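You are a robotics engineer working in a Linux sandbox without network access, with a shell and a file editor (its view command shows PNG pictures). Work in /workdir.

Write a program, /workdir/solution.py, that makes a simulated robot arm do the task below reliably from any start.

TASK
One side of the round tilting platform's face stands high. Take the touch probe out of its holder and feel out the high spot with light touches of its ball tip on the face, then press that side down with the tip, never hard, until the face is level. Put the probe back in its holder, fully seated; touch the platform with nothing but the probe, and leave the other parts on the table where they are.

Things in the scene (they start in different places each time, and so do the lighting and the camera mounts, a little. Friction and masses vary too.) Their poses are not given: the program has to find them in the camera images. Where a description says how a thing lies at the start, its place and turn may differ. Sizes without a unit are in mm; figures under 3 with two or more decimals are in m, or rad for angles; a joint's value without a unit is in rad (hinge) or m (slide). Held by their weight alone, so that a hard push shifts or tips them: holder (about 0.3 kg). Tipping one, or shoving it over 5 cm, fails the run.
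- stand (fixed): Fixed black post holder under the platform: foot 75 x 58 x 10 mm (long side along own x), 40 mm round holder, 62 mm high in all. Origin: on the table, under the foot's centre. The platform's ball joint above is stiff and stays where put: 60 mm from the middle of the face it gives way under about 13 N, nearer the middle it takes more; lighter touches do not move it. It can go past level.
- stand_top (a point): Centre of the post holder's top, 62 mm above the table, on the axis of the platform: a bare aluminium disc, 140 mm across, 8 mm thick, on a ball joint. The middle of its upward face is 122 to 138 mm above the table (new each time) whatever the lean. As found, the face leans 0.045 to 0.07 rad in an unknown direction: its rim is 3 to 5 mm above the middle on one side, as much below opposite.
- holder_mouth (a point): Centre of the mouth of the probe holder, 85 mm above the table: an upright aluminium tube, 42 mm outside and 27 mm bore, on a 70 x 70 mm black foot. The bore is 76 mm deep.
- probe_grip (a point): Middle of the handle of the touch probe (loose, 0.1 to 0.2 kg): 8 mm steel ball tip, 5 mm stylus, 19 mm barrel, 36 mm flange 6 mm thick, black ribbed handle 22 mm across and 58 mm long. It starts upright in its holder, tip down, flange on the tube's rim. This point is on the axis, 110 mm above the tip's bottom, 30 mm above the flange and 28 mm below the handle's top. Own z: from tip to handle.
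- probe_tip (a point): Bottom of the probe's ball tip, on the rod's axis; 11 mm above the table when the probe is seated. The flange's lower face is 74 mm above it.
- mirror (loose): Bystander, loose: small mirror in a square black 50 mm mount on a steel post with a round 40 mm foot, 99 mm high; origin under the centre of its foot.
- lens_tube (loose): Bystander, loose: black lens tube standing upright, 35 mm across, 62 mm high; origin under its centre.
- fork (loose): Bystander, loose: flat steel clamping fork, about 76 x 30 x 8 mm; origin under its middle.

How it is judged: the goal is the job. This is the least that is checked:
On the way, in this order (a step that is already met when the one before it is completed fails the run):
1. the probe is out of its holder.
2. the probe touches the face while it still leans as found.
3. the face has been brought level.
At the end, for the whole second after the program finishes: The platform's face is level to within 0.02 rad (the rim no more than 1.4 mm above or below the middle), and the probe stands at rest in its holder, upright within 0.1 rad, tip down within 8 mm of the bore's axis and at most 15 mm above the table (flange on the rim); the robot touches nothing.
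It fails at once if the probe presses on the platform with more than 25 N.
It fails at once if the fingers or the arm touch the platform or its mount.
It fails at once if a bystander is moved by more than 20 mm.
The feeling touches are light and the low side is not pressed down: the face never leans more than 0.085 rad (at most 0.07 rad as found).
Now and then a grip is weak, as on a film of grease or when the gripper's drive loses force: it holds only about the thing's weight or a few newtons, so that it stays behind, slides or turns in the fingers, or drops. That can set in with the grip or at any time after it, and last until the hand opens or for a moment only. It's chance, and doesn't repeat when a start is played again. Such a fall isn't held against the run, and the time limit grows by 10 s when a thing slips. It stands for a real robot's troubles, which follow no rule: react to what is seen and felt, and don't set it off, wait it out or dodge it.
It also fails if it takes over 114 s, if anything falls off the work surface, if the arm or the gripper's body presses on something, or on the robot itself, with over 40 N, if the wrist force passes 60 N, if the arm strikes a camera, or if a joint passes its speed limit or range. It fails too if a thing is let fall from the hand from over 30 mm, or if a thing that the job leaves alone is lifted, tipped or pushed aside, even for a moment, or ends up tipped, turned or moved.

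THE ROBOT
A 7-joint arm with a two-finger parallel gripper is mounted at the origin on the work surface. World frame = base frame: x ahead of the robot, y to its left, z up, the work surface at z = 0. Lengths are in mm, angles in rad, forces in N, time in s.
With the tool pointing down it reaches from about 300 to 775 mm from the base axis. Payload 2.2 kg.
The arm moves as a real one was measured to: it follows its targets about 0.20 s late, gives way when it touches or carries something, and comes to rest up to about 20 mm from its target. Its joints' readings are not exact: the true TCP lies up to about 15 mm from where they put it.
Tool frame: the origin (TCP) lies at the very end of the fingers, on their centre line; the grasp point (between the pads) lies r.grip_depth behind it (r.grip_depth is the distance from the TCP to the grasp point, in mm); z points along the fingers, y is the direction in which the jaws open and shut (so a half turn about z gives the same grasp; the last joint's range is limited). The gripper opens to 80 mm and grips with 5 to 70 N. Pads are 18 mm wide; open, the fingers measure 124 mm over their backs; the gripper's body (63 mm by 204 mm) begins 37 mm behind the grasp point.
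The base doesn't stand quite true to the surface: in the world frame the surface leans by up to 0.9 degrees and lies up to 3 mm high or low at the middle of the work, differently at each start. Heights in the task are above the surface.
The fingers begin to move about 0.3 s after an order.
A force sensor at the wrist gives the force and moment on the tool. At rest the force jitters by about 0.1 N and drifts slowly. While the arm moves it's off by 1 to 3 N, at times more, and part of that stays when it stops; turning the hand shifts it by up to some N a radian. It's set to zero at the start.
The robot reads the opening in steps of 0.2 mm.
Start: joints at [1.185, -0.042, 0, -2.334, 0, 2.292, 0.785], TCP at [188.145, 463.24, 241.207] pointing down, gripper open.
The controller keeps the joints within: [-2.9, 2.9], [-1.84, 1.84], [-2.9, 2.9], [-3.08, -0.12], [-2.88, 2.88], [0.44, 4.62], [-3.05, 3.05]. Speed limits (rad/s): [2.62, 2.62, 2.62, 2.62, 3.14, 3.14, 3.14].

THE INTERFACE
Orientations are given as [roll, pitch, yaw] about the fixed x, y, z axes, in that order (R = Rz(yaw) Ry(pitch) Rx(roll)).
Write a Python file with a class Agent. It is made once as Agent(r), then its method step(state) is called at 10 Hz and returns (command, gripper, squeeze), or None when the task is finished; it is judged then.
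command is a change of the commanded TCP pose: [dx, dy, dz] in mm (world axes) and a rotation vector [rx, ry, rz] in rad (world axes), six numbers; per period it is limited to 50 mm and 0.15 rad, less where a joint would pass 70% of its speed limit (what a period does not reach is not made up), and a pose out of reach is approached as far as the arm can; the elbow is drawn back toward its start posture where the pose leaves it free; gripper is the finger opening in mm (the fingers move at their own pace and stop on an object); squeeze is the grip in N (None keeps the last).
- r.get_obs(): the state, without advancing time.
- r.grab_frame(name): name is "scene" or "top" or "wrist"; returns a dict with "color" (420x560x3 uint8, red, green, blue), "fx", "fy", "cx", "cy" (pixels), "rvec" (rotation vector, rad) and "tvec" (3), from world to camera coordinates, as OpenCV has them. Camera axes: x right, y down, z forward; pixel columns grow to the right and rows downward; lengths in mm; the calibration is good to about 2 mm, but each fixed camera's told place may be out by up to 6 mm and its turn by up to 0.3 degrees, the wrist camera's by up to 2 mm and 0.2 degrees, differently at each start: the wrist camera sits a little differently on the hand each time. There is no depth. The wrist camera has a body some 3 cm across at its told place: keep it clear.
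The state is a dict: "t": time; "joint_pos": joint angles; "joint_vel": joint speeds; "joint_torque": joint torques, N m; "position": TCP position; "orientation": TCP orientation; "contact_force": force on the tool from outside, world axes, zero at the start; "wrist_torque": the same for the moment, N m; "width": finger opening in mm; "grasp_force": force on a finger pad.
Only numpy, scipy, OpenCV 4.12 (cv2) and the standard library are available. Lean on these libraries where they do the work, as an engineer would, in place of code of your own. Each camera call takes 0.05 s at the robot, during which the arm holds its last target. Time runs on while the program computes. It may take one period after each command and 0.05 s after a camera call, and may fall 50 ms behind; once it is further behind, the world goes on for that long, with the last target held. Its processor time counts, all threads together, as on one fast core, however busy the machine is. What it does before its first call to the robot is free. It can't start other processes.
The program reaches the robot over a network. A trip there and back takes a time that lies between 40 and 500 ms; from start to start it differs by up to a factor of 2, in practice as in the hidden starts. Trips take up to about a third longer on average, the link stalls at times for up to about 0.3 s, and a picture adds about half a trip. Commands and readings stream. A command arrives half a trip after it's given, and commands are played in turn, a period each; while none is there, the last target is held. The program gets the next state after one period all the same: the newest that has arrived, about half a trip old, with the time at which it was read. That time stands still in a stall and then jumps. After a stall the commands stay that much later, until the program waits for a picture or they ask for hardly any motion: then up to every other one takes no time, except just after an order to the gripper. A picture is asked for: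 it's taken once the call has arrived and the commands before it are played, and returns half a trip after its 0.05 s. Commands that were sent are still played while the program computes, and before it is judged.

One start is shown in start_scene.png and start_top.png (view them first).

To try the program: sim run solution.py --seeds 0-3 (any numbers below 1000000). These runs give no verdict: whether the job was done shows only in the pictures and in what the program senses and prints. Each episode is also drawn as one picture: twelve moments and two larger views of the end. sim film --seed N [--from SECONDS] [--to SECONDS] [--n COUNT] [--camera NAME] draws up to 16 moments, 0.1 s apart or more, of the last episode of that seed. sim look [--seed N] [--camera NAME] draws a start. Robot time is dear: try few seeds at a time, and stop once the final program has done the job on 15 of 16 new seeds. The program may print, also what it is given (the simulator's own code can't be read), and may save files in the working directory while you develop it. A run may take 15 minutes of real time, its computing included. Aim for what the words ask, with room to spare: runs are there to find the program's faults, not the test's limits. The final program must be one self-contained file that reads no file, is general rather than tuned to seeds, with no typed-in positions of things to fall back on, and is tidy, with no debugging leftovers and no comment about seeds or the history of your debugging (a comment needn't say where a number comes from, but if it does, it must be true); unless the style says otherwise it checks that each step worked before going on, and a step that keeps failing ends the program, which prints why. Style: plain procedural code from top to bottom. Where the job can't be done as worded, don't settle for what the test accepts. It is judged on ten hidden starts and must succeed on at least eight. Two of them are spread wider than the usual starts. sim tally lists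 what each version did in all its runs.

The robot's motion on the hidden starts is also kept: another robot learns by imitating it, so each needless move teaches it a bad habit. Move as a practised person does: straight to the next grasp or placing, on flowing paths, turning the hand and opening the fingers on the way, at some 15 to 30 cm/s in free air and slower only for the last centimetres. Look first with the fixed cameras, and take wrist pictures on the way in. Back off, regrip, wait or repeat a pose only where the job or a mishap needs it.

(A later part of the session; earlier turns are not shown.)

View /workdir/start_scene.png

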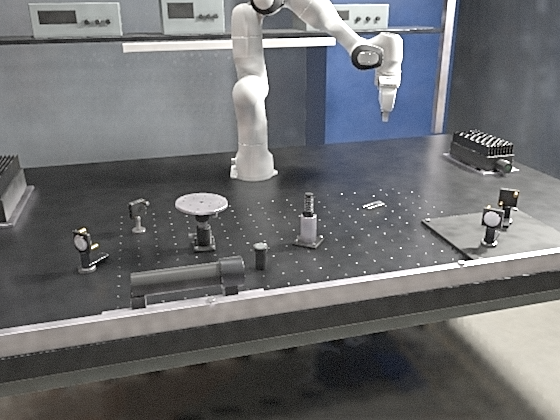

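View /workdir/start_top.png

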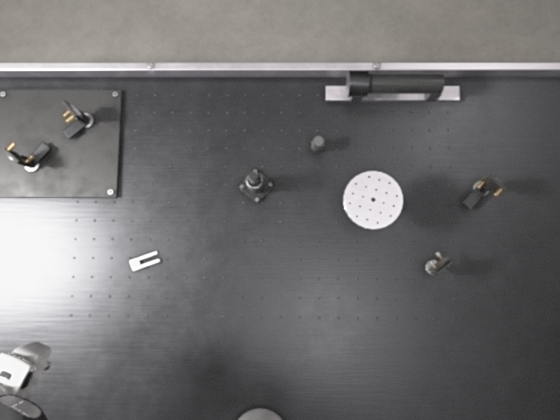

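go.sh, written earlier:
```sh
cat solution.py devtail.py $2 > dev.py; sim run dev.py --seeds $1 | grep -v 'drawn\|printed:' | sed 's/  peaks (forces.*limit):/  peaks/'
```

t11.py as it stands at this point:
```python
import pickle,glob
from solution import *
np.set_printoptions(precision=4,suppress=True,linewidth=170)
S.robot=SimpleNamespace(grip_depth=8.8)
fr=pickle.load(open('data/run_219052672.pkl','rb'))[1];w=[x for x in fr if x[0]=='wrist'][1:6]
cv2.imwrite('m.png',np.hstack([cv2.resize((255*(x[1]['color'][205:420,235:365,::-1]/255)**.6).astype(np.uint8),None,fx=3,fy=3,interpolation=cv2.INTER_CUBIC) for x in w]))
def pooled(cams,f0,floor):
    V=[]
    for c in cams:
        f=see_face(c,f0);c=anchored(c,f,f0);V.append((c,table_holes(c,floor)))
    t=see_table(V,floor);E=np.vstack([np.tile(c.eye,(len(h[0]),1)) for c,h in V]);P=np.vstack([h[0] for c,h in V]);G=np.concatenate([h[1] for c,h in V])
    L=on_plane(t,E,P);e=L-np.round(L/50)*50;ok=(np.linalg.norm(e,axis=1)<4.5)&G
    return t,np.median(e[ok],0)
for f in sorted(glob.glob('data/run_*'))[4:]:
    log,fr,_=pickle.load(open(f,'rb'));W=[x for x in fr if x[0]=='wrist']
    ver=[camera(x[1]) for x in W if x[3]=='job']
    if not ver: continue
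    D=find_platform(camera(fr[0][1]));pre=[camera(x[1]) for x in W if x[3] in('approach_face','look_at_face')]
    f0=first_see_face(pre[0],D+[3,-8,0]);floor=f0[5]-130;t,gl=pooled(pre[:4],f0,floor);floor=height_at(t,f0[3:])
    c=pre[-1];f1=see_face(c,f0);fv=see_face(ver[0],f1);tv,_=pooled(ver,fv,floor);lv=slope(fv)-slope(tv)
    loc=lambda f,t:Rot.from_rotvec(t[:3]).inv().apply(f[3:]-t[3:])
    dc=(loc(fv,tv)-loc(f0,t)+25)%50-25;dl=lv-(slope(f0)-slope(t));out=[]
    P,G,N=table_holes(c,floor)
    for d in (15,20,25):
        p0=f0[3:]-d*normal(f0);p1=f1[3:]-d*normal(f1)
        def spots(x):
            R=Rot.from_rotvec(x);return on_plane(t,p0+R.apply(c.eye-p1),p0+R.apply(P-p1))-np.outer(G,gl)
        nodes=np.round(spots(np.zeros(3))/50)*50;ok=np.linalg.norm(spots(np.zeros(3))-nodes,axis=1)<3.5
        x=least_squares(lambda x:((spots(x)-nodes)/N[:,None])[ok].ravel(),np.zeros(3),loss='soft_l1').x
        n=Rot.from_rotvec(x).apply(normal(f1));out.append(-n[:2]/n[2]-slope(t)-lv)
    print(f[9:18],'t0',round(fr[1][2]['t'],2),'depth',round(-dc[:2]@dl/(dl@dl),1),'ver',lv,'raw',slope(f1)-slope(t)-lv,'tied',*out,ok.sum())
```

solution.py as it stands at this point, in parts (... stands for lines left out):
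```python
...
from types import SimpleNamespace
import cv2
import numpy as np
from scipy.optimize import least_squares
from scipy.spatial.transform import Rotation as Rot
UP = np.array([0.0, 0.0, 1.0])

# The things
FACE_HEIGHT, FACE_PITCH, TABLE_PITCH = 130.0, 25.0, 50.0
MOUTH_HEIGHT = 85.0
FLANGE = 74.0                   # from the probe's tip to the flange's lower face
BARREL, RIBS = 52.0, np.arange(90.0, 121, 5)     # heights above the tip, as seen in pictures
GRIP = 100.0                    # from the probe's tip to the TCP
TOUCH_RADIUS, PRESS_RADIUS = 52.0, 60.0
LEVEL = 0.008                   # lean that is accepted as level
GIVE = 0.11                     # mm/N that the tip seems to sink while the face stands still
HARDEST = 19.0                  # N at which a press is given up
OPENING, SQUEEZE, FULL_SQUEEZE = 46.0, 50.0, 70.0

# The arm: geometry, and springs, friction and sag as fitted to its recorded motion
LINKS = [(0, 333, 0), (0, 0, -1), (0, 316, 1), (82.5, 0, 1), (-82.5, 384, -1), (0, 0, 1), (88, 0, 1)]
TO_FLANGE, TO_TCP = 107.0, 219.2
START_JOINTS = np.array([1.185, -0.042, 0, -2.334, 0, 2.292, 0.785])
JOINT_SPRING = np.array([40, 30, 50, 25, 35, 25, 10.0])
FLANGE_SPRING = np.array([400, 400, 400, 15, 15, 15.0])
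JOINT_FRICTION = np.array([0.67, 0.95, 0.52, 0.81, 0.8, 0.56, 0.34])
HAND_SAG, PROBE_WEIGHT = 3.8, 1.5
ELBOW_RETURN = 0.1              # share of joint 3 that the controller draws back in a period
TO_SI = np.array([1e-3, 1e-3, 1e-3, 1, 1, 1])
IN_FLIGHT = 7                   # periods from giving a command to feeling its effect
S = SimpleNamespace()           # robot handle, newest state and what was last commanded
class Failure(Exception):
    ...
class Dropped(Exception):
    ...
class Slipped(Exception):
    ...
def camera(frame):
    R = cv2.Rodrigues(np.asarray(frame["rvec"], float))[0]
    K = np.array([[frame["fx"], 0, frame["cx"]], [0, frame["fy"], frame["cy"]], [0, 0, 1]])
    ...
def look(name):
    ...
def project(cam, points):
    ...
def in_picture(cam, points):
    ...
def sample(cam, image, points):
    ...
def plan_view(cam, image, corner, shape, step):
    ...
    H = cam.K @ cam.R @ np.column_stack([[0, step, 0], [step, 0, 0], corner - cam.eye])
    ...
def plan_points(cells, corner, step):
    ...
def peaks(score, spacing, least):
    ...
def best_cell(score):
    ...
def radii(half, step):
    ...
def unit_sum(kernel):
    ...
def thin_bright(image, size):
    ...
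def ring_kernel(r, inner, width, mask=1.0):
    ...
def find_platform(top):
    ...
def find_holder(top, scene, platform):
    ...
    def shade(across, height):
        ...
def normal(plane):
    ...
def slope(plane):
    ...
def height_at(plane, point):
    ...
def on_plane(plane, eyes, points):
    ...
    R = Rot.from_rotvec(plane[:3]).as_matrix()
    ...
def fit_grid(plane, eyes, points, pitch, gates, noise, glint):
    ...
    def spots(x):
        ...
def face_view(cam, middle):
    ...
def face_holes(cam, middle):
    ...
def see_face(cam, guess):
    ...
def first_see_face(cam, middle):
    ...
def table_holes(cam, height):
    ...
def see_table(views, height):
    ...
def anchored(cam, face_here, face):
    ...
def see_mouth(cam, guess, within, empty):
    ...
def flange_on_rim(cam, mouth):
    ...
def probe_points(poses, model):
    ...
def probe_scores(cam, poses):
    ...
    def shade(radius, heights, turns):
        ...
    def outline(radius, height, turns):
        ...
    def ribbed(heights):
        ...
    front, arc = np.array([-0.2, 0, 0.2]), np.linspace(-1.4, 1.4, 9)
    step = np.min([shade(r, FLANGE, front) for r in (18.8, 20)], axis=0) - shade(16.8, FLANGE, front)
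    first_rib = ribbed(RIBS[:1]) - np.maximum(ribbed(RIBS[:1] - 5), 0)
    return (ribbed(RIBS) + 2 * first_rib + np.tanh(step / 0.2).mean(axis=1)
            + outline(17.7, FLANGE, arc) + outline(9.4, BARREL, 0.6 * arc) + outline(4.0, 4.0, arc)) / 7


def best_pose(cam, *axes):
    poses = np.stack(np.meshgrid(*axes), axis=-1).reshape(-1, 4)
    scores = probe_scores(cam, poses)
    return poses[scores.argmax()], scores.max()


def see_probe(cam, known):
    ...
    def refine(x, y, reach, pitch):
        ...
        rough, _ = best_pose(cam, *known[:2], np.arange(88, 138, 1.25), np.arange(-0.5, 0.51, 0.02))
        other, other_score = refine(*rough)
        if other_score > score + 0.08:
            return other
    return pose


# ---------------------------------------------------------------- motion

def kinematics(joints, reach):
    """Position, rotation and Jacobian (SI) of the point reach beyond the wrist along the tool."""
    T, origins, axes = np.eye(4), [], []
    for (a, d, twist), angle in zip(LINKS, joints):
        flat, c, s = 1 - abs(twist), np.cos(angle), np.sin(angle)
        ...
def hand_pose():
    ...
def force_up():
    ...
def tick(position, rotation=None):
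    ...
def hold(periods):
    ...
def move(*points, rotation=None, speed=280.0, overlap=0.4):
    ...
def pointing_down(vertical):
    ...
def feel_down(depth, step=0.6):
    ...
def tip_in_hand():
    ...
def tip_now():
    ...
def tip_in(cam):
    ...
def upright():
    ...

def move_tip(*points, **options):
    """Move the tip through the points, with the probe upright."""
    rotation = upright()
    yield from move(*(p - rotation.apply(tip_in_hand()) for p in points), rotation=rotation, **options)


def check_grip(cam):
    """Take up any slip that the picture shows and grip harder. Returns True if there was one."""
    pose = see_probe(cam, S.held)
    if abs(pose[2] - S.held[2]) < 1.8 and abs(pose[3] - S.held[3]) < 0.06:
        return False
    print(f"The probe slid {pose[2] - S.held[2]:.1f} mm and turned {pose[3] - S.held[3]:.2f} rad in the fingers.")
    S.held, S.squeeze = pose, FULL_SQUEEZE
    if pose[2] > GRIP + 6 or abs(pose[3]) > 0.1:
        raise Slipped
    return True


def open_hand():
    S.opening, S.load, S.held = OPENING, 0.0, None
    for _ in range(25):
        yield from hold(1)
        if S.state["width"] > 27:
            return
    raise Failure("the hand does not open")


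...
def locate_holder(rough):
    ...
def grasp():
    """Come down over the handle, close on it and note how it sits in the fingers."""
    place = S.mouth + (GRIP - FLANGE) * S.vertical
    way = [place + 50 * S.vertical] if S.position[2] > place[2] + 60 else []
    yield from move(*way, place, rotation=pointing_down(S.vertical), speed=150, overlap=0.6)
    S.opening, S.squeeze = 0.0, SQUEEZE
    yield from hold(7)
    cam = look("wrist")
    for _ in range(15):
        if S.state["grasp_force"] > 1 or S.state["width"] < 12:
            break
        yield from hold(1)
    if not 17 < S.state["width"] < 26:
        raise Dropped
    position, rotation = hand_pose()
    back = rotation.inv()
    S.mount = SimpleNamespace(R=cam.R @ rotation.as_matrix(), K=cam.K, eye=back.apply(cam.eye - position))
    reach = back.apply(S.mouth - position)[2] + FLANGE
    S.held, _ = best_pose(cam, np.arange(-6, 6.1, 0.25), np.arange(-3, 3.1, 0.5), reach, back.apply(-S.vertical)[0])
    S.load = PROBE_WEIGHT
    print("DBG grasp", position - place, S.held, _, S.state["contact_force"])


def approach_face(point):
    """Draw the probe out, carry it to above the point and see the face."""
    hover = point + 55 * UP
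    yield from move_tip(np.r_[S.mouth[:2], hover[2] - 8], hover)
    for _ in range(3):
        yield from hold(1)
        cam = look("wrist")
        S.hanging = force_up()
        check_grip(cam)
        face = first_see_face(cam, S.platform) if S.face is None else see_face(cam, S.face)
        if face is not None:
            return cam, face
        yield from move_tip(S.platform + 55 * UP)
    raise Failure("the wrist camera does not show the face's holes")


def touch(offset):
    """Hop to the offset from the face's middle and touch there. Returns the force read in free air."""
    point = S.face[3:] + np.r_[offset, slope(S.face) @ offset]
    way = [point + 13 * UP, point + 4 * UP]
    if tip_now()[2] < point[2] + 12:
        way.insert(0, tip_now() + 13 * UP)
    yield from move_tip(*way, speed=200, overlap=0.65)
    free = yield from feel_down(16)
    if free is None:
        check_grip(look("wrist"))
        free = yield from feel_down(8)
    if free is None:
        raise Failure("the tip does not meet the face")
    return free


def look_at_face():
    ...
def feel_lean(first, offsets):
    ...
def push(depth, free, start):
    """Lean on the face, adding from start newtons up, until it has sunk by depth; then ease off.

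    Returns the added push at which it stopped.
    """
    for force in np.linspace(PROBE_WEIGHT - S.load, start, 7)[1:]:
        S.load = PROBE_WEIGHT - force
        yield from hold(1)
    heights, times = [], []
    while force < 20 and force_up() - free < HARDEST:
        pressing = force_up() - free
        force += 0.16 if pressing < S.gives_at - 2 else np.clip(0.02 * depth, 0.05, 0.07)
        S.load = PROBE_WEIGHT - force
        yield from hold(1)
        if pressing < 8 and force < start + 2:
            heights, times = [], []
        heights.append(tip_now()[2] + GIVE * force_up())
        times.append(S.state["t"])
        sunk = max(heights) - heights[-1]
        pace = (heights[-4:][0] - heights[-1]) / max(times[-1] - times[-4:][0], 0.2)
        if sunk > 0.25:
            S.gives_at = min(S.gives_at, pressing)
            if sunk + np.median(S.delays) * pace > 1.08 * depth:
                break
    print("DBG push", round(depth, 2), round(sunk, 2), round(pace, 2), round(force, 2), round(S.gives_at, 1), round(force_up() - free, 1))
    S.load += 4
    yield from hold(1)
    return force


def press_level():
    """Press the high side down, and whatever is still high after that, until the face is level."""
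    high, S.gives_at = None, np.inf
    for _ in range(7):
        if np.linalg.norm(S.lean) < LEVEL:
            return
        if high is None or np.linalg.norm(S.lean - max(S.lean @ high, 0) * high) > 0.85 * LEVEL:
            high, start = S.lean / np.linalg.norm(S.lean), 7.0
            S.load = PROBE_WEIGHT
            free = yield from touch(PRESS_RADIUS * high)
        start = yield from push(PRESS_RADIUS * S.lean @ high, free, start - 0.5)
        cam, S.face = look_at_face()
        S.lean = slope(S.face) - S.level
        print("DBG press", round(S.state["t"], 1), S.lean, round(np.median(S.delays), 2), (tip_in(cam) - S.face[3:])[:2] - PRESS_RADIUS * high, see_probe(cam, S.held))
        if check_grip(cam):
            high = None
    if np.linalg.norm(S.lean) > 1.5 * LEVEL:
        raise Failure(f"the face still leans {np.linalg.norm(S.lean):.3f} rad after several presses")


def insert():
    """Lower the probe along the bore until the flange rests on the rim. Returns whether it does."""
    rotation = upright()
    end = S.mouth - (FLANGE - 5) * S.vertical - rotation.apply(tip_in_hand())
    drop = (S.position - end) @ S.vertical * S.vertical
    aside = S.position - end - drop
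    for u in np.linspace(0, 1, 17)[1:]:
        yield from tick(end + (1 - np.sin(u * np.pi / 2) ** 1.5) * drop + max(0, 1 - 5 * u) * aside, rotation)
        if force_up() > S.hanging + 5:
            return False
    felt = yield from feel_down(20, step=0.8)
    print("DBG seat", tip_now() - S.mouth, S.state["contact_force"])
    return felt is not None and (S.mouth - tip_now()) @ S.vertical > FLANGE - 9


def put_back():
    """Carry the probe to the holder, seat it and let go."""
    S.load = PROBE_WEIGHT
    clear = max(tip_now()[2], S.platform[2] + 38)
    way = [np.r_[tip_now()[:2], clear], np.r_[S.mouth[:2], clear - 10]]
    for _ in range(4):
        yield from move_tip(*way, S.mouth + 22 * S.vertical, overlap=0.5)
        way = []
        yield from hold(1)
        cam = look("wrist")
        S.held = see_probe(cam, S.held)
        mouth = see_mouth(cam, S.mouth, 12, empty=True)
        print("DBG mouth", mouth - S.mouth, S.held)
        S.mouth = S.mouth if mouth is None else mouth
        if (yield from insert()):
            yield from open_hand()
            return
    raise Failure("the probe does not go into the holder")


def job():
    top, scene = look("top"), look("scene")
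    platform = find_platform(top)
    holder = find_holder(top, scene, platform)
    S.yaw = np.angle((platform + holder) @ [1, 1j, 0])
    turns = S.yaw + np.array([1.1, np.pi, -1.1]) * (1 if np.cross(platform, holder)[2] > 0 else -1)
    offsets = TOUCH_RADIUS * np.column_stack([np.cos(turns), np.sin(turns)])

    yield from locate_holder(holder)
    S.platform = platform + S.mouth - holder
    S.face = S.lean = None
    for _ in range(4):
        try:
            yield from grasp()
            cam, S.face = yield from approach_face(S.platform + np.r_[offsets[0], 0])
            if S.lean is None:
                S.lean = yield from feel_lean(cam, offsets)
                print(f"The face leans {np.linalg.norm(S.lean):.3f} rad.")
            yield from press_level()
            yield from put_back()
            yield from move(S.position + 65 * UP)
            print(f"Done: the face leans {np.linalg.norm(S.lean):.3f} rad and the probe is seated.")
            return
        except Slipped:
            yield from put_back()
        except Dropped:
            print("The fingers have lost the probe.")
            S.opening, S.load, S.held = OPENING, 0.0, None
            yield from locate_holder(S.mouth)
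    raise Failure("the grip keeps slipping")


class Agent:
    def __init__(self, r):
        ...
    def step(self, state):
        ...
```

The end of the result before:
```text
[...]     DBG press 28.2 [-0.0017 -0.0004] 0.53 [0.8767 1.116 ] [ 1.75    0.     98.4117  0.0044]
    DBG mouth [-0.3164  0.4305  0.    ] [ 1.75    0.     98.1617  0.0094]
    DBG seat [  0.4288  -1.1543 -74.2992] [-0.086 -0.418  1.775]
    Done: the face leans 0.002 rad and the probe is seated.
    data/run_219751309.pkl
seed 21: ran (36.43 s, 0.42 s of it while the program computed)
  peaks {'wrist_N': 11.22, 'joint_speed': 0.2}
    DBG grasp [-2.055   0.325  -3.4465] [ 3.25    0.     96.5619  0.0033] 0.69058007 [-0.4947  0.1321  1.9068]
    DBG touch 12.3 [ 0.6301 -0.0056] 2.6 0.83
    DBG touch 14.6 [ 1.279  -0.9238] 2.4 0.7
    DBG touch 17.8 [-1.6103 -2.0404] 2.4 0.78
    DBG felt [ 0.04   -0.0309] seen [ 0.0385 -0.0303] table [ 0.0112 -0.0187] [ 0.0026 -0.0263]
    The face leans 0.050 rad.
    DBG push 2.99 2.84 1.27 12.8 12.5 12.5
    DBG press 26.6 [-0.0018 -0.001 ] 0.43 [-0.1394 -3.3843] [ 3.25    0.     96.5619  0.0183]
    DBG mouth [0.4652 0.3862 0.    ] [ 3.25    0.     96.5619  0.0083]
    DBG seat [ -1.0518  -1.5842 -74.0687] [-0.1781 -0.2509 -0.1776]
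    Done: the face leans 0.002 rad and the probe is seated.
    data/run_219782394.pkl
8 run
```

```bash
cd /workdir; cat > t15.py <<'E'
import pickle,glob
from solution import *
np.set_printoptions(precision=3,suppress=True,linewidth=200)
for f in sorted(glob.glob('data/run_*'))[4:]:
    log,fr,_=pickle.load(open(f,'rb'));W=[x for x in fr if x[0]=='wrist']
    D=find_platform(camera(fr[0][1]));pre=[camera(x[1]) for x in W if x[3] in('approach_face','look_at_face')]
    f0=first_see_face(pre[0],D+[3,-8,0]);F=[f0]
    for c in pre[1:]: F.append(see_face(c,F[-1]))
    e=Rot.from_rotvec(f0[:3]).apply([1,0,0]);yaw=np.arctan2(e[1],e[0]);d=np.diff([slope(x) for x in F],axis=0)@[1,1j];d=d[abs(d)>.008]
    print(f[9:18],'turn of each press relative to the grid axes',(np.angle(d)-yaw+np.pi/4)%(np.pi/2)-np.pi/4,abs(d))
E
python3 t15.py
```

```text
218806538 turn of each press relative to the grid axes [-0.05] [0.041]
218812550 turn of each press relative to the grid axes [-0.006] [0.064]
218829786 turn of each press relative to the grid axes [0.034] [0.045]
218830392 turn of each press relative to the grid axes [0.061] [0.063]
219052672 turn of each press relative to the grid axes [] []
219074361 turn of each press relative to the grid axes [-0.008] [0.04]
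219074486 turn of each press relative to the grid axes [0.012] [0.065]
219081327 turn of each press relative to the grid axes [-0.001] [0.063]
219155869 turn of each press relative to the grid axes [-0.044] [0.046]
219191788 turn of each press relative to the grid axes [0.017] [0.068]
219540426 turn of each press relative to the grid axes [-0.021] [0.064]
219601512 turn of each press relative to the grid axes [0.012] [0.07]
219654866 turn of each press relative to the grid axes [-0.005  0.114 -0.054] [0.079 0.014 0.009]
219690710 turn of each press relative to the grid axes [0.023 0.184 0.091] [0.075 0.019 0.01 ]
219700097 turn of each press relative to the grid axes [0.085] [0.057]
219708577 turn of each press relative to the grid axes [ 0.055  0.165 -0.04   0.042  0.082  0.099] [0.071 0.022 0.021 0.023 0.018 0.009]
219751309 turn of each press relative to the grid axes [0.134] [0.043]
219782394 turn of each press relative to the grid axes [0.078] [0.048]
```

```bash
cd /workdir; python3 - <<'E'
s=open('solution.py').read()
def rep(a,b):
    global s
    assert s.count(a)==1,a
    s=s.replace(a,b)
a=s.index('def best_pose');b=s.index('# ---------------------------------------------------------------- motion')
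s=s[:a]+'''def pose_grid(*axes):
    return np.stack(np.meshgrid(*axes), axis=-1).reshape(-1, 4)


def best_pose(cam, poses):
    scores = probe_scores(cam, poses)
    return poses[scores.argmax()], scores.max()


def see_probe(cam, known, candidates):
    """The probe's pose in the fingers: near the known one, unless a candidate fits clearly better."""
    nearby = pose_grid(0, 0, np.arange(-2, 2.1, 0.25), np.arange(-0.05, 0.051, 0.005))
    pose, score = best_pose(cam, known + nearby)
    if score < 0.7:
        other, other_score = best_pose(cam, best_pose(cam, candidates)[0] + nearby)
        if other_score > score + 0.08:
            return other
    return pose


'''+s[b:]
a=s.index('def check_grip');b=s.index('def open_hand')
s=s[:a]+'''def pose_in_air(cam):
    return see_probe(cam, S.held, pose_grid(*S.held[:2], np.arange(90, 138, 1.25), PITCHES))


def pose_on_face(cam, face, force):
    """With the tip on the face, the gap at which it seems to be tells how far the probe has slid."""
    gap = (tip_in(cam) - face[3:]) @ normal(face) + GIVE * force
    length = (S.held[2] + S.robot.grip_depth) * np.cos(S.held[3]) + gap
    candidates = pose_grid(*S.held[:2], 0, PITCHES)
    candidates[:, 2] = length / np.cos(PITCHES) - S.robot.grip_depth
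    pose = see_probe(cam, S.held + [0, 0, gap, 0], candidates)
    pose[2] = length / np.cos(pose[3]) - S.robot.grip_depth
    return pose


def check_grip(pose):
    """Take up any slip that the pose shows and grip harder. Returns True if there was one."""
    slid, turned = (pose - S.held)[2:]
    if abs(slid) < 3 and abs(turned) < 0.07:
        return False
    print(f"The probe slid {slid:.1f} mm and turned {turned:.2f} rad in the fingers.")
    S.held, S.squeeze = pose, FULL_SQUEEZE
    if pose[2] > GRIP + 5 or abs(pose[3]) > 0.12:
        raise Slipped
    return True


'''+s[b:]
rep("TOUCH_RADIUS, PRESS","PITCHES = np.arange(-0.5, 0.51, 0.02)             # how far it is looked for turned in the fingers\nTOUCH_RADIUS, PRESS")
rep("best_pose(cam, np.arange(-6, 6.1, 0.25), np.arange(-3, 3.1, 0.5), reach, back.apply(-S.vertical)[0])","best_pose(cam, pose_grid(np.arange(-7, 7.1, 0.25), np.arange(-3, 3.1, 0.5), reach, pitch))")
rep("    reach = back.apply(S.mouth - position)[2] + FLANGE\n","    reach, pitch = back.apply(S.mouth - position)[2] + FLANGE, back.apply(-S.vertical)[0]\n")
rep("        check_grip(cam)\n        face = first","        check_grip(pose_in_air(cam))\n        face = first")
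rep('''        check_grip(look("wrist"))
''','''        check_grip(pose_in_air(look("wrist")))
''')
rep("            check_grip(cam)\n","            check_grip(pose_on_face(cam, here, force_up() - free))\n")
rep("S.held = see_probe(cam, S.held)","S.held = pose_in_air(cam)")
a=s.index('def press_level');b=s.index('def insert')
s=s[:a]+'''def press_level():
    """Press the high side down, and whatever is still high after that, until the face is level.

    The joint gives way along the rows of the face's holes, so each press is made on such a row.
    """
    row = Rot.from_rotvec(S.face[:3]).apply([1, 0, 0]) @ [1, 1j, 0]
    turns = np.angle(row) + np.arange(4) * np.pi / 2
    sides = np.column_stack([np.cos(turns), np.sin(turns)])
    pressed, S.gives_at = None, np.inf
    while np.linalg.norm(S.lean) > LEVEL:
        if S.state["t"] > LAST_PRESS:
            raise Failure(f"the face still leans {np.linalg.norm(S.lean):.3f} rad and time is running out")
        high = np.argmax(sides @ S.lean)
        if high != pressed:
            pressed, force, S.load = high, 7.0, PROBE_WEIGHT
            free = yield from touch(PRESS_RADIUS * sides[high])
        force = yield from push(PRESS_RADIUS * sides[high] @ S.lean, free, force - 0.5)
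        cam, S.face = look_at_face()
        S.lean = slope(S.face) - S.level
        print("DBG press", round(S.state["t"], 1), sides[[high, high - 1]] @ S.lean, round(np.median(S.delays), 2), (tip_in(cam) - S.face[3:])[:2] - PRESS_RADIUS * sides[high], pose_on_face(cam, S.face, force_up() - free))
        if check_grip(pose_on_face(cam, S.face, force_up() - free)):
            pressed = None


'''+s[b:]
rep("HARDEST =","LAST_PRESS = 90.0               # s after which no press is begun\nHARDEST =")
rep('''            yield from locate_holder(S.mouth)
''','''            yield from locate_holder(S.mouth)
        except Failure:
            if S.held is not None and not S.returning:
                yield from put_back()
            raise
''')
rep("    S.load = PROBE_WEIGHT\n    clear","    S.load, S.returning = PROBE_WEIGHT, True\n    clear")
rep("    S.load = PROBE_WEIGHT\n    print","    S.load, S.returning = PROBE_WEIGHT, False\n    print")
open('solution.py','w').write(s)
E
sh go.sh 15,17,18,22-24 verify.py
```

```text
seed 15: ran (72.93 s, 0.77 s of it while the program computed)
  peaks {'wrist_N': 13.56, 'joint_speed': 0.29}
    DBG grasp [-1.0207  1.8515 -2.364 ] [ 1.75   -2.     97.637  -0.0031] 0.752308 [-0.4688 -0.0028  2.2808]
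    DBG touch 13.9 [ 1.4772 -0.8243] 2.5 -0.5
    DBG touch 17.1 [ 1.7215 -1.9102] 2.7 -0.45
    DBG touch 20.3 [-0.281  -1.8089] 2.4 -0.34
    DBG felt [-0.049   0.0402] seen [-0.0498  0.0385] table [0.0135 0.0004] [ 0.007  -0.0042]
    The face leans 0.063 rad.
    DBG push 3.76 3.2 1.86 14.5 14.3 14.7
    DBG press 30.1 [-0.0067  0.0104] 0.5 [ 1.8664 -2.4369] [ 1.75   -2.     97.304   0.0069]
    DBG push 0.63 0.39 1.02 11.5 12.8 12.8
    DBG press 37.6 [-0.0036  0.0086] 0.5 [-1.1111 -0.1369] [ 1.75   -2.     97.047   0.0069]
    DBG push 0.52 0.37 0.67 10.76 11.9 11.9
    DBG press 45.5 [0.0021 0.0066] 0.49 [-0.0489 -1.7283] [ 1.75   -2.     96.7032  0.0169]
    DBG mouth [-0.7817  1.0199  0.    ] [ 1.75   -2.     98.137   0.0219]
    DBG seat [ -0.0101   0.2411 -74.3657] [ 0.1288 -0.156   0.585 ]
    Done: the face leans 0.007 rad and the probe is seated.
    END t 53.2083
    VERIFY [-0.0105 -0.0097] 0.0143 claimed [-0.0017 -0.0067]
    data/run_220031494.pkl
seed 17: ran (62.39 s, 0.8 s of it while the program computed)
  peaks {'wrist_N': 12.61, 'joint_speed': 0.29}
    DBG grasp [-1.3357  1.5518 -3.531 ] [ 3.     -1.     96.5022 -0.0005] 0.72966284 [-0.3567  0.2838  1.5779]
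    DBG touch 12.3 [ 1.211  -1.5476] 3.2 0.89
    DBG touch 15.1 [ 1.5798 -2.1468] 2.6 0.87
    DBG touch 18.1 [-0.0568 -2.8313] 2.5 1.08
    DBG felt [0.0604 0.0376] seen [0.0586 0.0357] table [0.0268 0.0009] [ 0.0255 -0.0076]
    The face leans 0.070 rad.
    DBG push 4.19 4.2 1.27 14.63 13.5 13.7
    DBG press 28.0 [-0.0136 -0.0042] 0.43 [-0.3669 -3.3812] [ 3.     -1.     97.6712 -0.0055]
    DBG push 0.81 0.59 0.69 11.18 12.5 12.7
    DBG press 35.8 [-0.0019  0.0034] 0.44 [ 0.2478 -0.766 ] [ 3.     -1.     97.2098 -0.0205]
    DBG mouth [-0.2044 -0.0179  0.    ] [ 3.     -1.     96.5022 -0.0355]
    DBG seat [  0.3129   0.282  -73.5261] [0.2676 0.2204 0.3632]
    Done: the face leans 0.004 rad and the probe is seated.
    END t 42.925
    VERIFY [0.0021 0.0014] 0.0025 claimed [-0.0001  0.0039]
    data/run_219992281.pkl
seed 18: ran (63.45 s, 0.91 s of it while the program computed)
  peaks {'wrist_N': 12.05, 'joint_speed': 0.43}
    DBG grasp [-1.2882 -0.6332 -2.9089] [ 1.25    0.5    97.1319  0.0027] 0.7496297 [-0.1466  0.1603  2.033 ]
    DBG touch 11.8 [ 0.4872 -1.6089] 2.3 0.83
    DBG touch 14.3 [ 1.4464 -1.6267] 2.4 0.76
    DBG touch 17.7 [-3.0452  1.4136] 2.3 0.9
    DBG felt [ 0.     -0.0673] seen [-0.0013 -0.0661] table [ 0.0336 -0.0196] [ 0.0414 -0.0137]
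    The face leans 0.067 rad.
    DBG push 3.98 3.86 1.32 14.17 12.9 13.5
    DBG press 27.5 [-0.0031  0.0126] 0.38 [-0.8902 -0.4257] [ 1.25    0.5    97.8972  0.0077]
    DBG push 0.75 0.59 0.72 12.33 12.9 12.8
    DBG press 36.9 [0.0003 0.006 ] 0.38 [ 2.121  -0.2405] [ 1.25    0.5    97.6528 -0.0023]
    DBG mouth [0.1725 1.08   0.    ] [ 1.25    0.5    97.6319  0.0077]
    DBG seat [  0.7512  -0.896  -74.8669] [0.2293 0.0235 0.0773]
    Done: the face leans 0.006 rad and the probe is seated.
    END t 44.425
    VERIFY [0.0099 0.0024] 0.0102 claimed [-0.001  0.006]
    data/run_220007544.pkl
seed 22: ran (55.11 s, 0.83 s of it while the program computed)
  peaks {'wrist_N': 12.11, 'joint_speed': 0.27}
    DBG grasp [-2.3908 -0.1514 -3.1187] [ 2.75    0.     96.9191  0.0044] 0.680261 [-0.6954  0.3303  1.2131]
    DBG touch 11.8 [ 1.0166 -1.2561] 2.3 0.84
    DBG touch 14.9 [ 1.5081 -0.6565] 2.8 0.75
    DBG touch 18.4 [-1.6931 -0.2497] 2.4 0.8
    DBG felt [-0.0522 -0.0201] seen [-0.0532 -0.0205] table [ 0.0165 -0.0187] [ 0.0205 -0.0082]
    The face leans 0.056 rad.
    DBG push 3.39 2.55 2.08 13.33 13.2 13.6
    DBG press 27.3 [0.0023 0.0002] 0.54 [ 1.6993 -0.1968] [ 2.75    0.     97.4891  0.0044]
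    DBG mouth [0.0207 0.1935 0.    ] [ 2.75    0.     97.1691  0.0044]
    DBG seat [  0.1261  -0.9588 -74.56  ] [-0.7321 -0.1455  0.532 ]
    Done: the face leans 0.002 rad and the probe is seated.
    END t 34.8
    VERIFY [0.0025 0.0012] 0.0028 claimed [-0.0022 -0.0006]
    data/run_219975632.pkl
seed 23: ran (54.54 s, 0.89 s of it while the program computed)
  peaks {'wrist_N': 11.87, 'joint_speed': 0.35}
    DBG grasp [-1.5437  0.3103 -3.4223] [ 2.75   -0.5    96.6232  0.0041] 0.7159196 [-0.9546 -0.3646  1.906 ]
    DBG touch 12.8 [0.2168 1.3215] 2.3 0.65
    DBG touch 15.2 [ 2.416  -0.5283] 3.3 0.75
    DBG touch 18.4 [-1.8808 -3.5364] 2.2 0.77
    DBG felt [ 0.0506 -0.0158] seen [ 0.051  -0.0172] table [ 0.0295 -0.021 ] [ 0.0266 -0.0275]
    The face leans 0.053 rad.
    DBG push 3.2 2.74 1.5 13.64 13.4 13.5
    DBG press 27.3 [-0.001   0.0033] 0.48 [-2.2111 -4.1383] [ 2.75   -0.5    97.3653  0.0091]
    DBG mouth [-0.4107  0.6214  0.    ] [ 2.75   -0.5    96.8732 -0.0009]
    DBG seat [ -0.1186  -1.3672 -74.4588] [-0.8298 -0.9928 -0.1121]
    Done: the face leans 0.003 rad and the probe is seated.
    END t 34.7333
    VERIFY [ 0.0002 -0.0021] 0.0021 claimed [-0.0019 -0.0029]
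    data/run_220092298.pkl
seed 24: ran (53.73 s, 0.76 s of it while the program computed)
  peaks {'wrist_N': 11.35, 'joint_speed': 0.28}
    DBG grasp [-1.9785  0.4521 -2.622 ] [ 2.     -0.5    97.4293  0.0047] 0.7556868 [-0.6868  0.0307  1.3689]
    DBG touch 11.9 [ 0.7714 -0.1351] 3.0 0.26
    DBG touch 15.1 [1.6343 0.5483] 3.4 0.27
    DBG touch 18.3 [0.6422 2.0814] 2.3 0.3
    DBG felt [ 0.0285 -0.0316] seen [ 0.0284 -0.0311] table [ 0.0293 -0.0044] [0.0312 0.0052]
    The face leans 0.042 rad.
    DBG push 2.54 2.2 1.22 12.28 12.6 13.0
    DBG press 26.6 [-0.0012  0.0077] 0.5 [1.0843 2.2999] [ 2.     -0.5    97.4982  0.0147]
    DBG mouth [ 0.0927 -0.3739  0.    ] [ 2.     -0.5    97.6793  0.0097]
    DBG seat [  0.3419   0.5884 -74.572 ] [ 0.0268  0.3977 -0.4692]
    Done: the face leans 0.008 rad and the probe is seated.
    END t 34.1
    VERIFY [ 0.003  -0.0021] 0.0037 claimed [-0.0064 -0.0045]
    data/run_220108161.pkl
6 run
```

```bash
cd /workdir; sed -i "s/'data\/run_\*'))\[4:\]/'data\/run_*'))[-6:]/; s/pre=\[camera/pre=[camera/" t11.py; sed -i '/^fr=pickle/d;/^cv2.imwrite/d' t11.py; python3 t11.py
cat > t16.py <<'E'
exec(open('t11.py').read().split('def pooled')[0])
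ims=[]
for f in ('data/run_220031494.pkl','data/run_220007544.pkl'):
    log,fr,_=pickle.load(open(f,'rb'));W=[x for x in fr if x[0]=='wrist'];ver=[camera(x[1]) for x in W if x[3]=='job']
    D=find_platform(camera(fr[0][1]));pre=[camera(x[1]) for x in W if x[3] in('approach_face','look_at_face')]
    f0=first_see_face(pre[0],D+[3,-8,0]);floor=f0[5]-130;f1=see_face(pre[-1],f0);fv=see_face(ver[0],f1);row=[]
    print('ver faces',[slope(see_face(c,f1)) for c in ver],'press',[slope(see_face(c,f1)) for c in pre])
    for cams,ff in((pre[:4],f0),(ver,fv)):
        C=[anchored(c,see_face(c,ff),ff) for c in cams];V=[(c,table_holes(c,floor)) for c in C];t=see_table(V,floor)
        print('table',slope(t),'leave one out',[slope(see_table(V[:k]+V[k+1:],floor))-slope(t) for k in range(len(V))])
        im=np.full((700,700,3),255,np.uint8)
        for c,(P,G,N) in V:
            L=on_plane(t,c.eye,P);e=L-np.round(L/50)*50;r=P-c.eye
            for r_,e_,g,n in zip(r,e,G,N):
                if np.hypot(*e_)<5:
                    u=350+r_[:2]/-r_[2]*300;col=(0,0,255) if g else (0,0,0);cv2.line(im,tuple(u.astype(int)),tuple((u+e_*12).astype(int)),col);cv2.circle(im,tuple(u.astype(int)),2+int(n<.45),col,-1)
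        row.append(im)
    row.append(cv2.resize([x for x in W if x[3]=='approach_face'][0][1]['color'][:,:,::-1],(700,700)));ims.append(np.hstack(row))
cv2.imwrite('m.png',np.vstack(ims))
E
python3 t16.py | sed 's/array//g'
```

View /workdir/m.png

```text
219975632 t0 0.92 depth 27.1 ver [0.0025 0.0009] raw [-0.0047 -0.0019] tied [-0.0051 -0.0023] [-0.0043 -0.0018] [-0.0033 -0.0013] 35
219992281 t0 0.71 depth 30.2 ver [0.0022 0.0015] raw [-0.0031  0.0016] tied [ 0.0002 -0.0032] [-0.0009 -0.004 ] [-0.0018 -0.0045] 17
220007544 t0 0.6 depth 24.9 ver [0.01   0.0025] raw [-0.0115  0.0034] tied [-0.0086 -0.0012] [-0.0084  0.0002] [-0.0082  0.0017] 30
220031494 t0 0.8 depth 21.3 ver [-0.0105 -0.0094] raw [0.0088 0.0027] tied [0.0071 0.0065] [0.0086 0.0055] [0.0102 0.0045] 36
220092298 t0 0.72 depth 23.3 ver [ 0.0001 -0.0022] raw [-0.0025 -0.0015] tied [ 0.0005 -0.0001] [-0.0002  0.0003] [-0.0016  0.0006] 38
220108161 t0 0.76 depth 34.8 ver [ 0.0032 -0.0022] raw [-0.0083 -0.002 ] tied [-0.0007 -0.    ] [-0.0016  0.0007] [-0.0026  0.0013] 27
ver faces [([ 0.0113, -0.003 ]), ([ 0.0119, -0.01  ]), ([ 0.0123, -0.0106]), ([ 0.016, -0.003]), ([ 0.0146, -0.0059])] press [([-0.0363,  0.039 ]), ([-0.038 ,  0.0388]), ([-0.0341,  0.0446]), ([-0.0351,  0.0387]), ([0.0244, 0.0061]), ([ 0.0189, -0.0074]), ([ 0.012 , -0.0064])]
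table [0.0136 0.0004] leave one out [([-0.0011,  0.0004]), ([ 0.0001, -0.0001]), ([0.0009, 0.0004]), ([-0.0008, -0.0008])]
table [0.0217 0.0067] leave one out [([ 0.0004, -0.0001]), ([-0.0002, -0.0001]), ([-0.0001,  0.0006]), ([ 0.0005, -0.001 ]), ([-0.0003, -0.0001])]
ver faces [([ 0.0342, -0.0166]), ([ 0.0349, -0.0141]), ([ 0.0337, -0.0174]), ([ 0.0375, -0.017 ]), ([ 0.0334, -0.0179])] press [([ 0.0325, -0.0857]), ([ 0.0328, -0.0872]), ([ 0.0303, -0.0861]), ([ 0.0296, -0.0897]), ([ 0.0209, -0.0179]), ([ 0.0325, -0.0136])]
table [ 0.0343 -0.0193] leave one out [([-0.0009,  0.0005]), ([-0.0007, -0.0002]), ([ 0.0011, -0.0002]), ([0.0004, 0.0002])]
table [ 0.0241 -0.0192] leave one out [([-0.0021,  0.0005]), ([ 0.0004, -0.0005]), ([-0.0004, -0.001 ]), ([ 0.0027, -0.001 ]), ([-0.001 ,  0.0008])]
```

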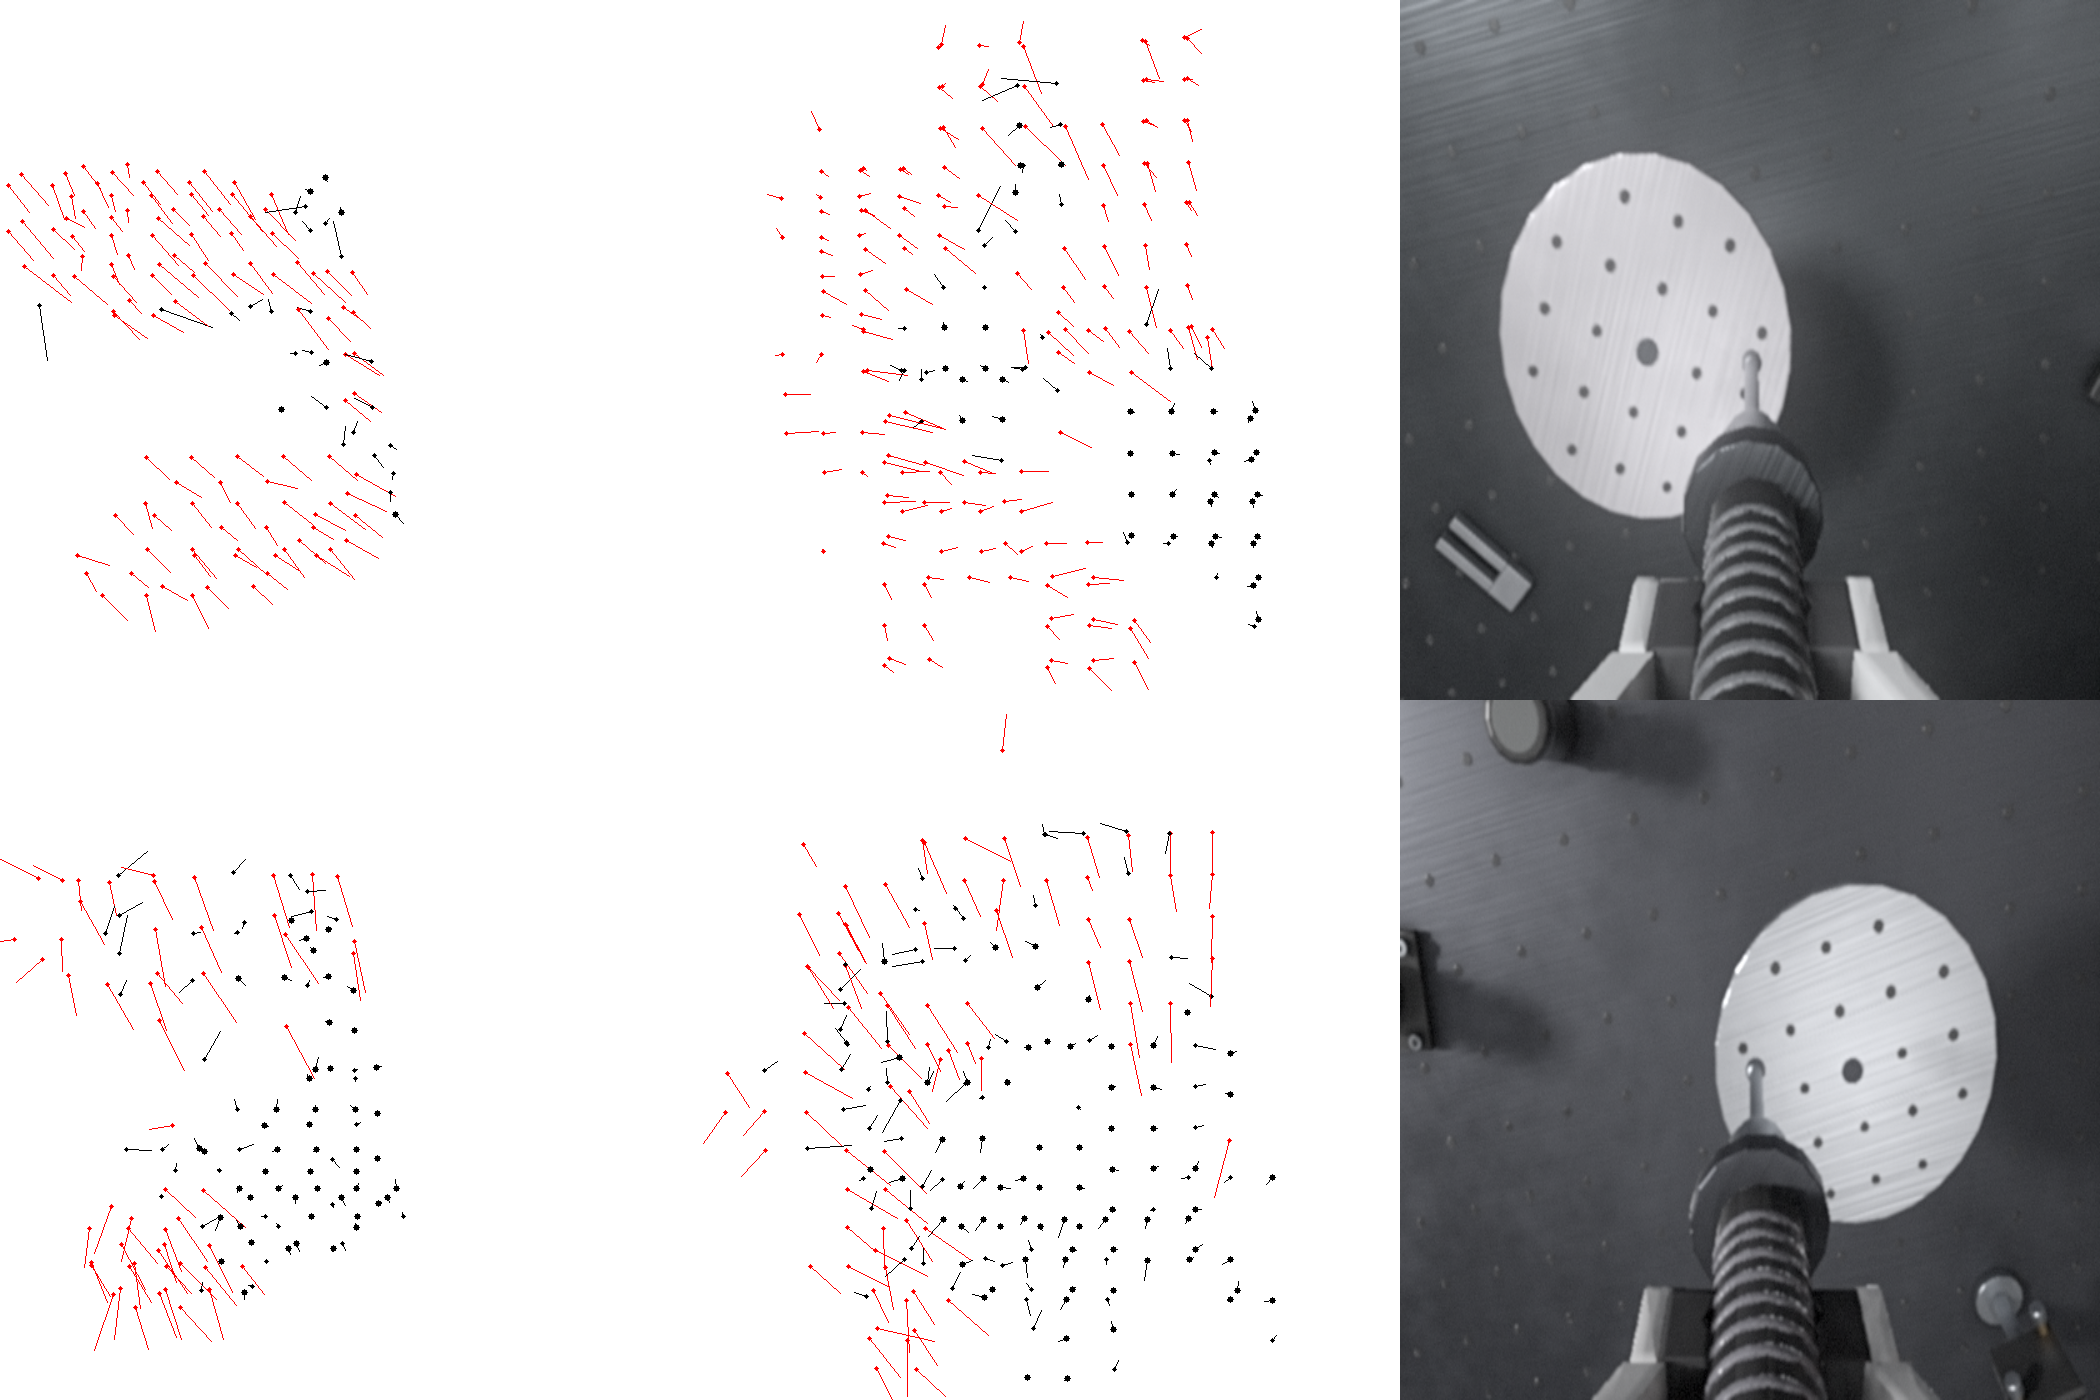

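```bash
cd /workdir; cat > cache.py <<'E'
import pickle,glob
from solution import *
out=[]
for f in sorted(glob.glob('data/run_*'))[4:]:
    log,fr,_=pickle.load(open(f,'rb'));W=[x for x in fr if x[0]=='wrist'];ver=[camera(x[1]) for x in W if x[3]=='job']
    if not ver: continue
    D=find_platform(camera(fr[0][1]));pre=[camera(x[1]) for x in W if x[3] in('approach_face','look_at_face')]
    f0=first_see_face(pre[0],D+[3,-8,0]);floor=f0[5]-130;f1=see_face(pre[-1],f0);fv=see_face(ver[0],f1);r=dict(name=f[9:18],f0=f0,f1=f1,fv=fv,last=pre[-1])
    for k,cams,ff in(('pre',pre[:4],f0),('ver',ver,fv)):
        r[k]=[anchored(c,see_face(c,ff),ff) for c in cams];r['t'+k]=see_table([(c,table_holes(c,floor)) for c in r[k]],floor)
    out.append(r)
pickle.dump(out,open('cache.pkl','wb'))
ims=[]
for r in out:
    if r['name'] not in('220031494','220007544','218830392'): continue
    c=r['pre'][1];t=r['tpre'];R=Rot.from_rotvec(t[:3]);o=np.round(on_plane(t,c.eye,(c.eye-[100,0,300])[None])[0]/50)*50;rows=[]
    g=np.stack(np.meshgrid(np.arange(-7,7,.2),np.arange(-7,7,.2),indexing='ij'),-1)
    for i in range(-3,4):
        row=[]
        for j in range(-4,5):
            L=g+o+[i*50,j*50];P=R.apply(np.c_[L.reshape(-1,2),np.zeros(4900)]).reshape(70,70,3)+t[3:]
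            p=cv2.remap(c.image,project(c,P).astype(np.float32),None,cv2.INTER_CUBIC);p=np.clip(128+(p-np.median(p))*600,0,255).astype(np.uint8);p[35,35]=0;p[0]=p[:,0]=0;row.append(p)
        rows.append(np.hstack(row))
    ims.append(np.vstack(rows+[np.zeros((10,630),np.uint8)]))
cv2.imwrite('m.png',cv2.resize(np.hstack(ims),None,fx=1.1,fy=1.1))
E
python3 cache.py
```

View /workdir/m.png

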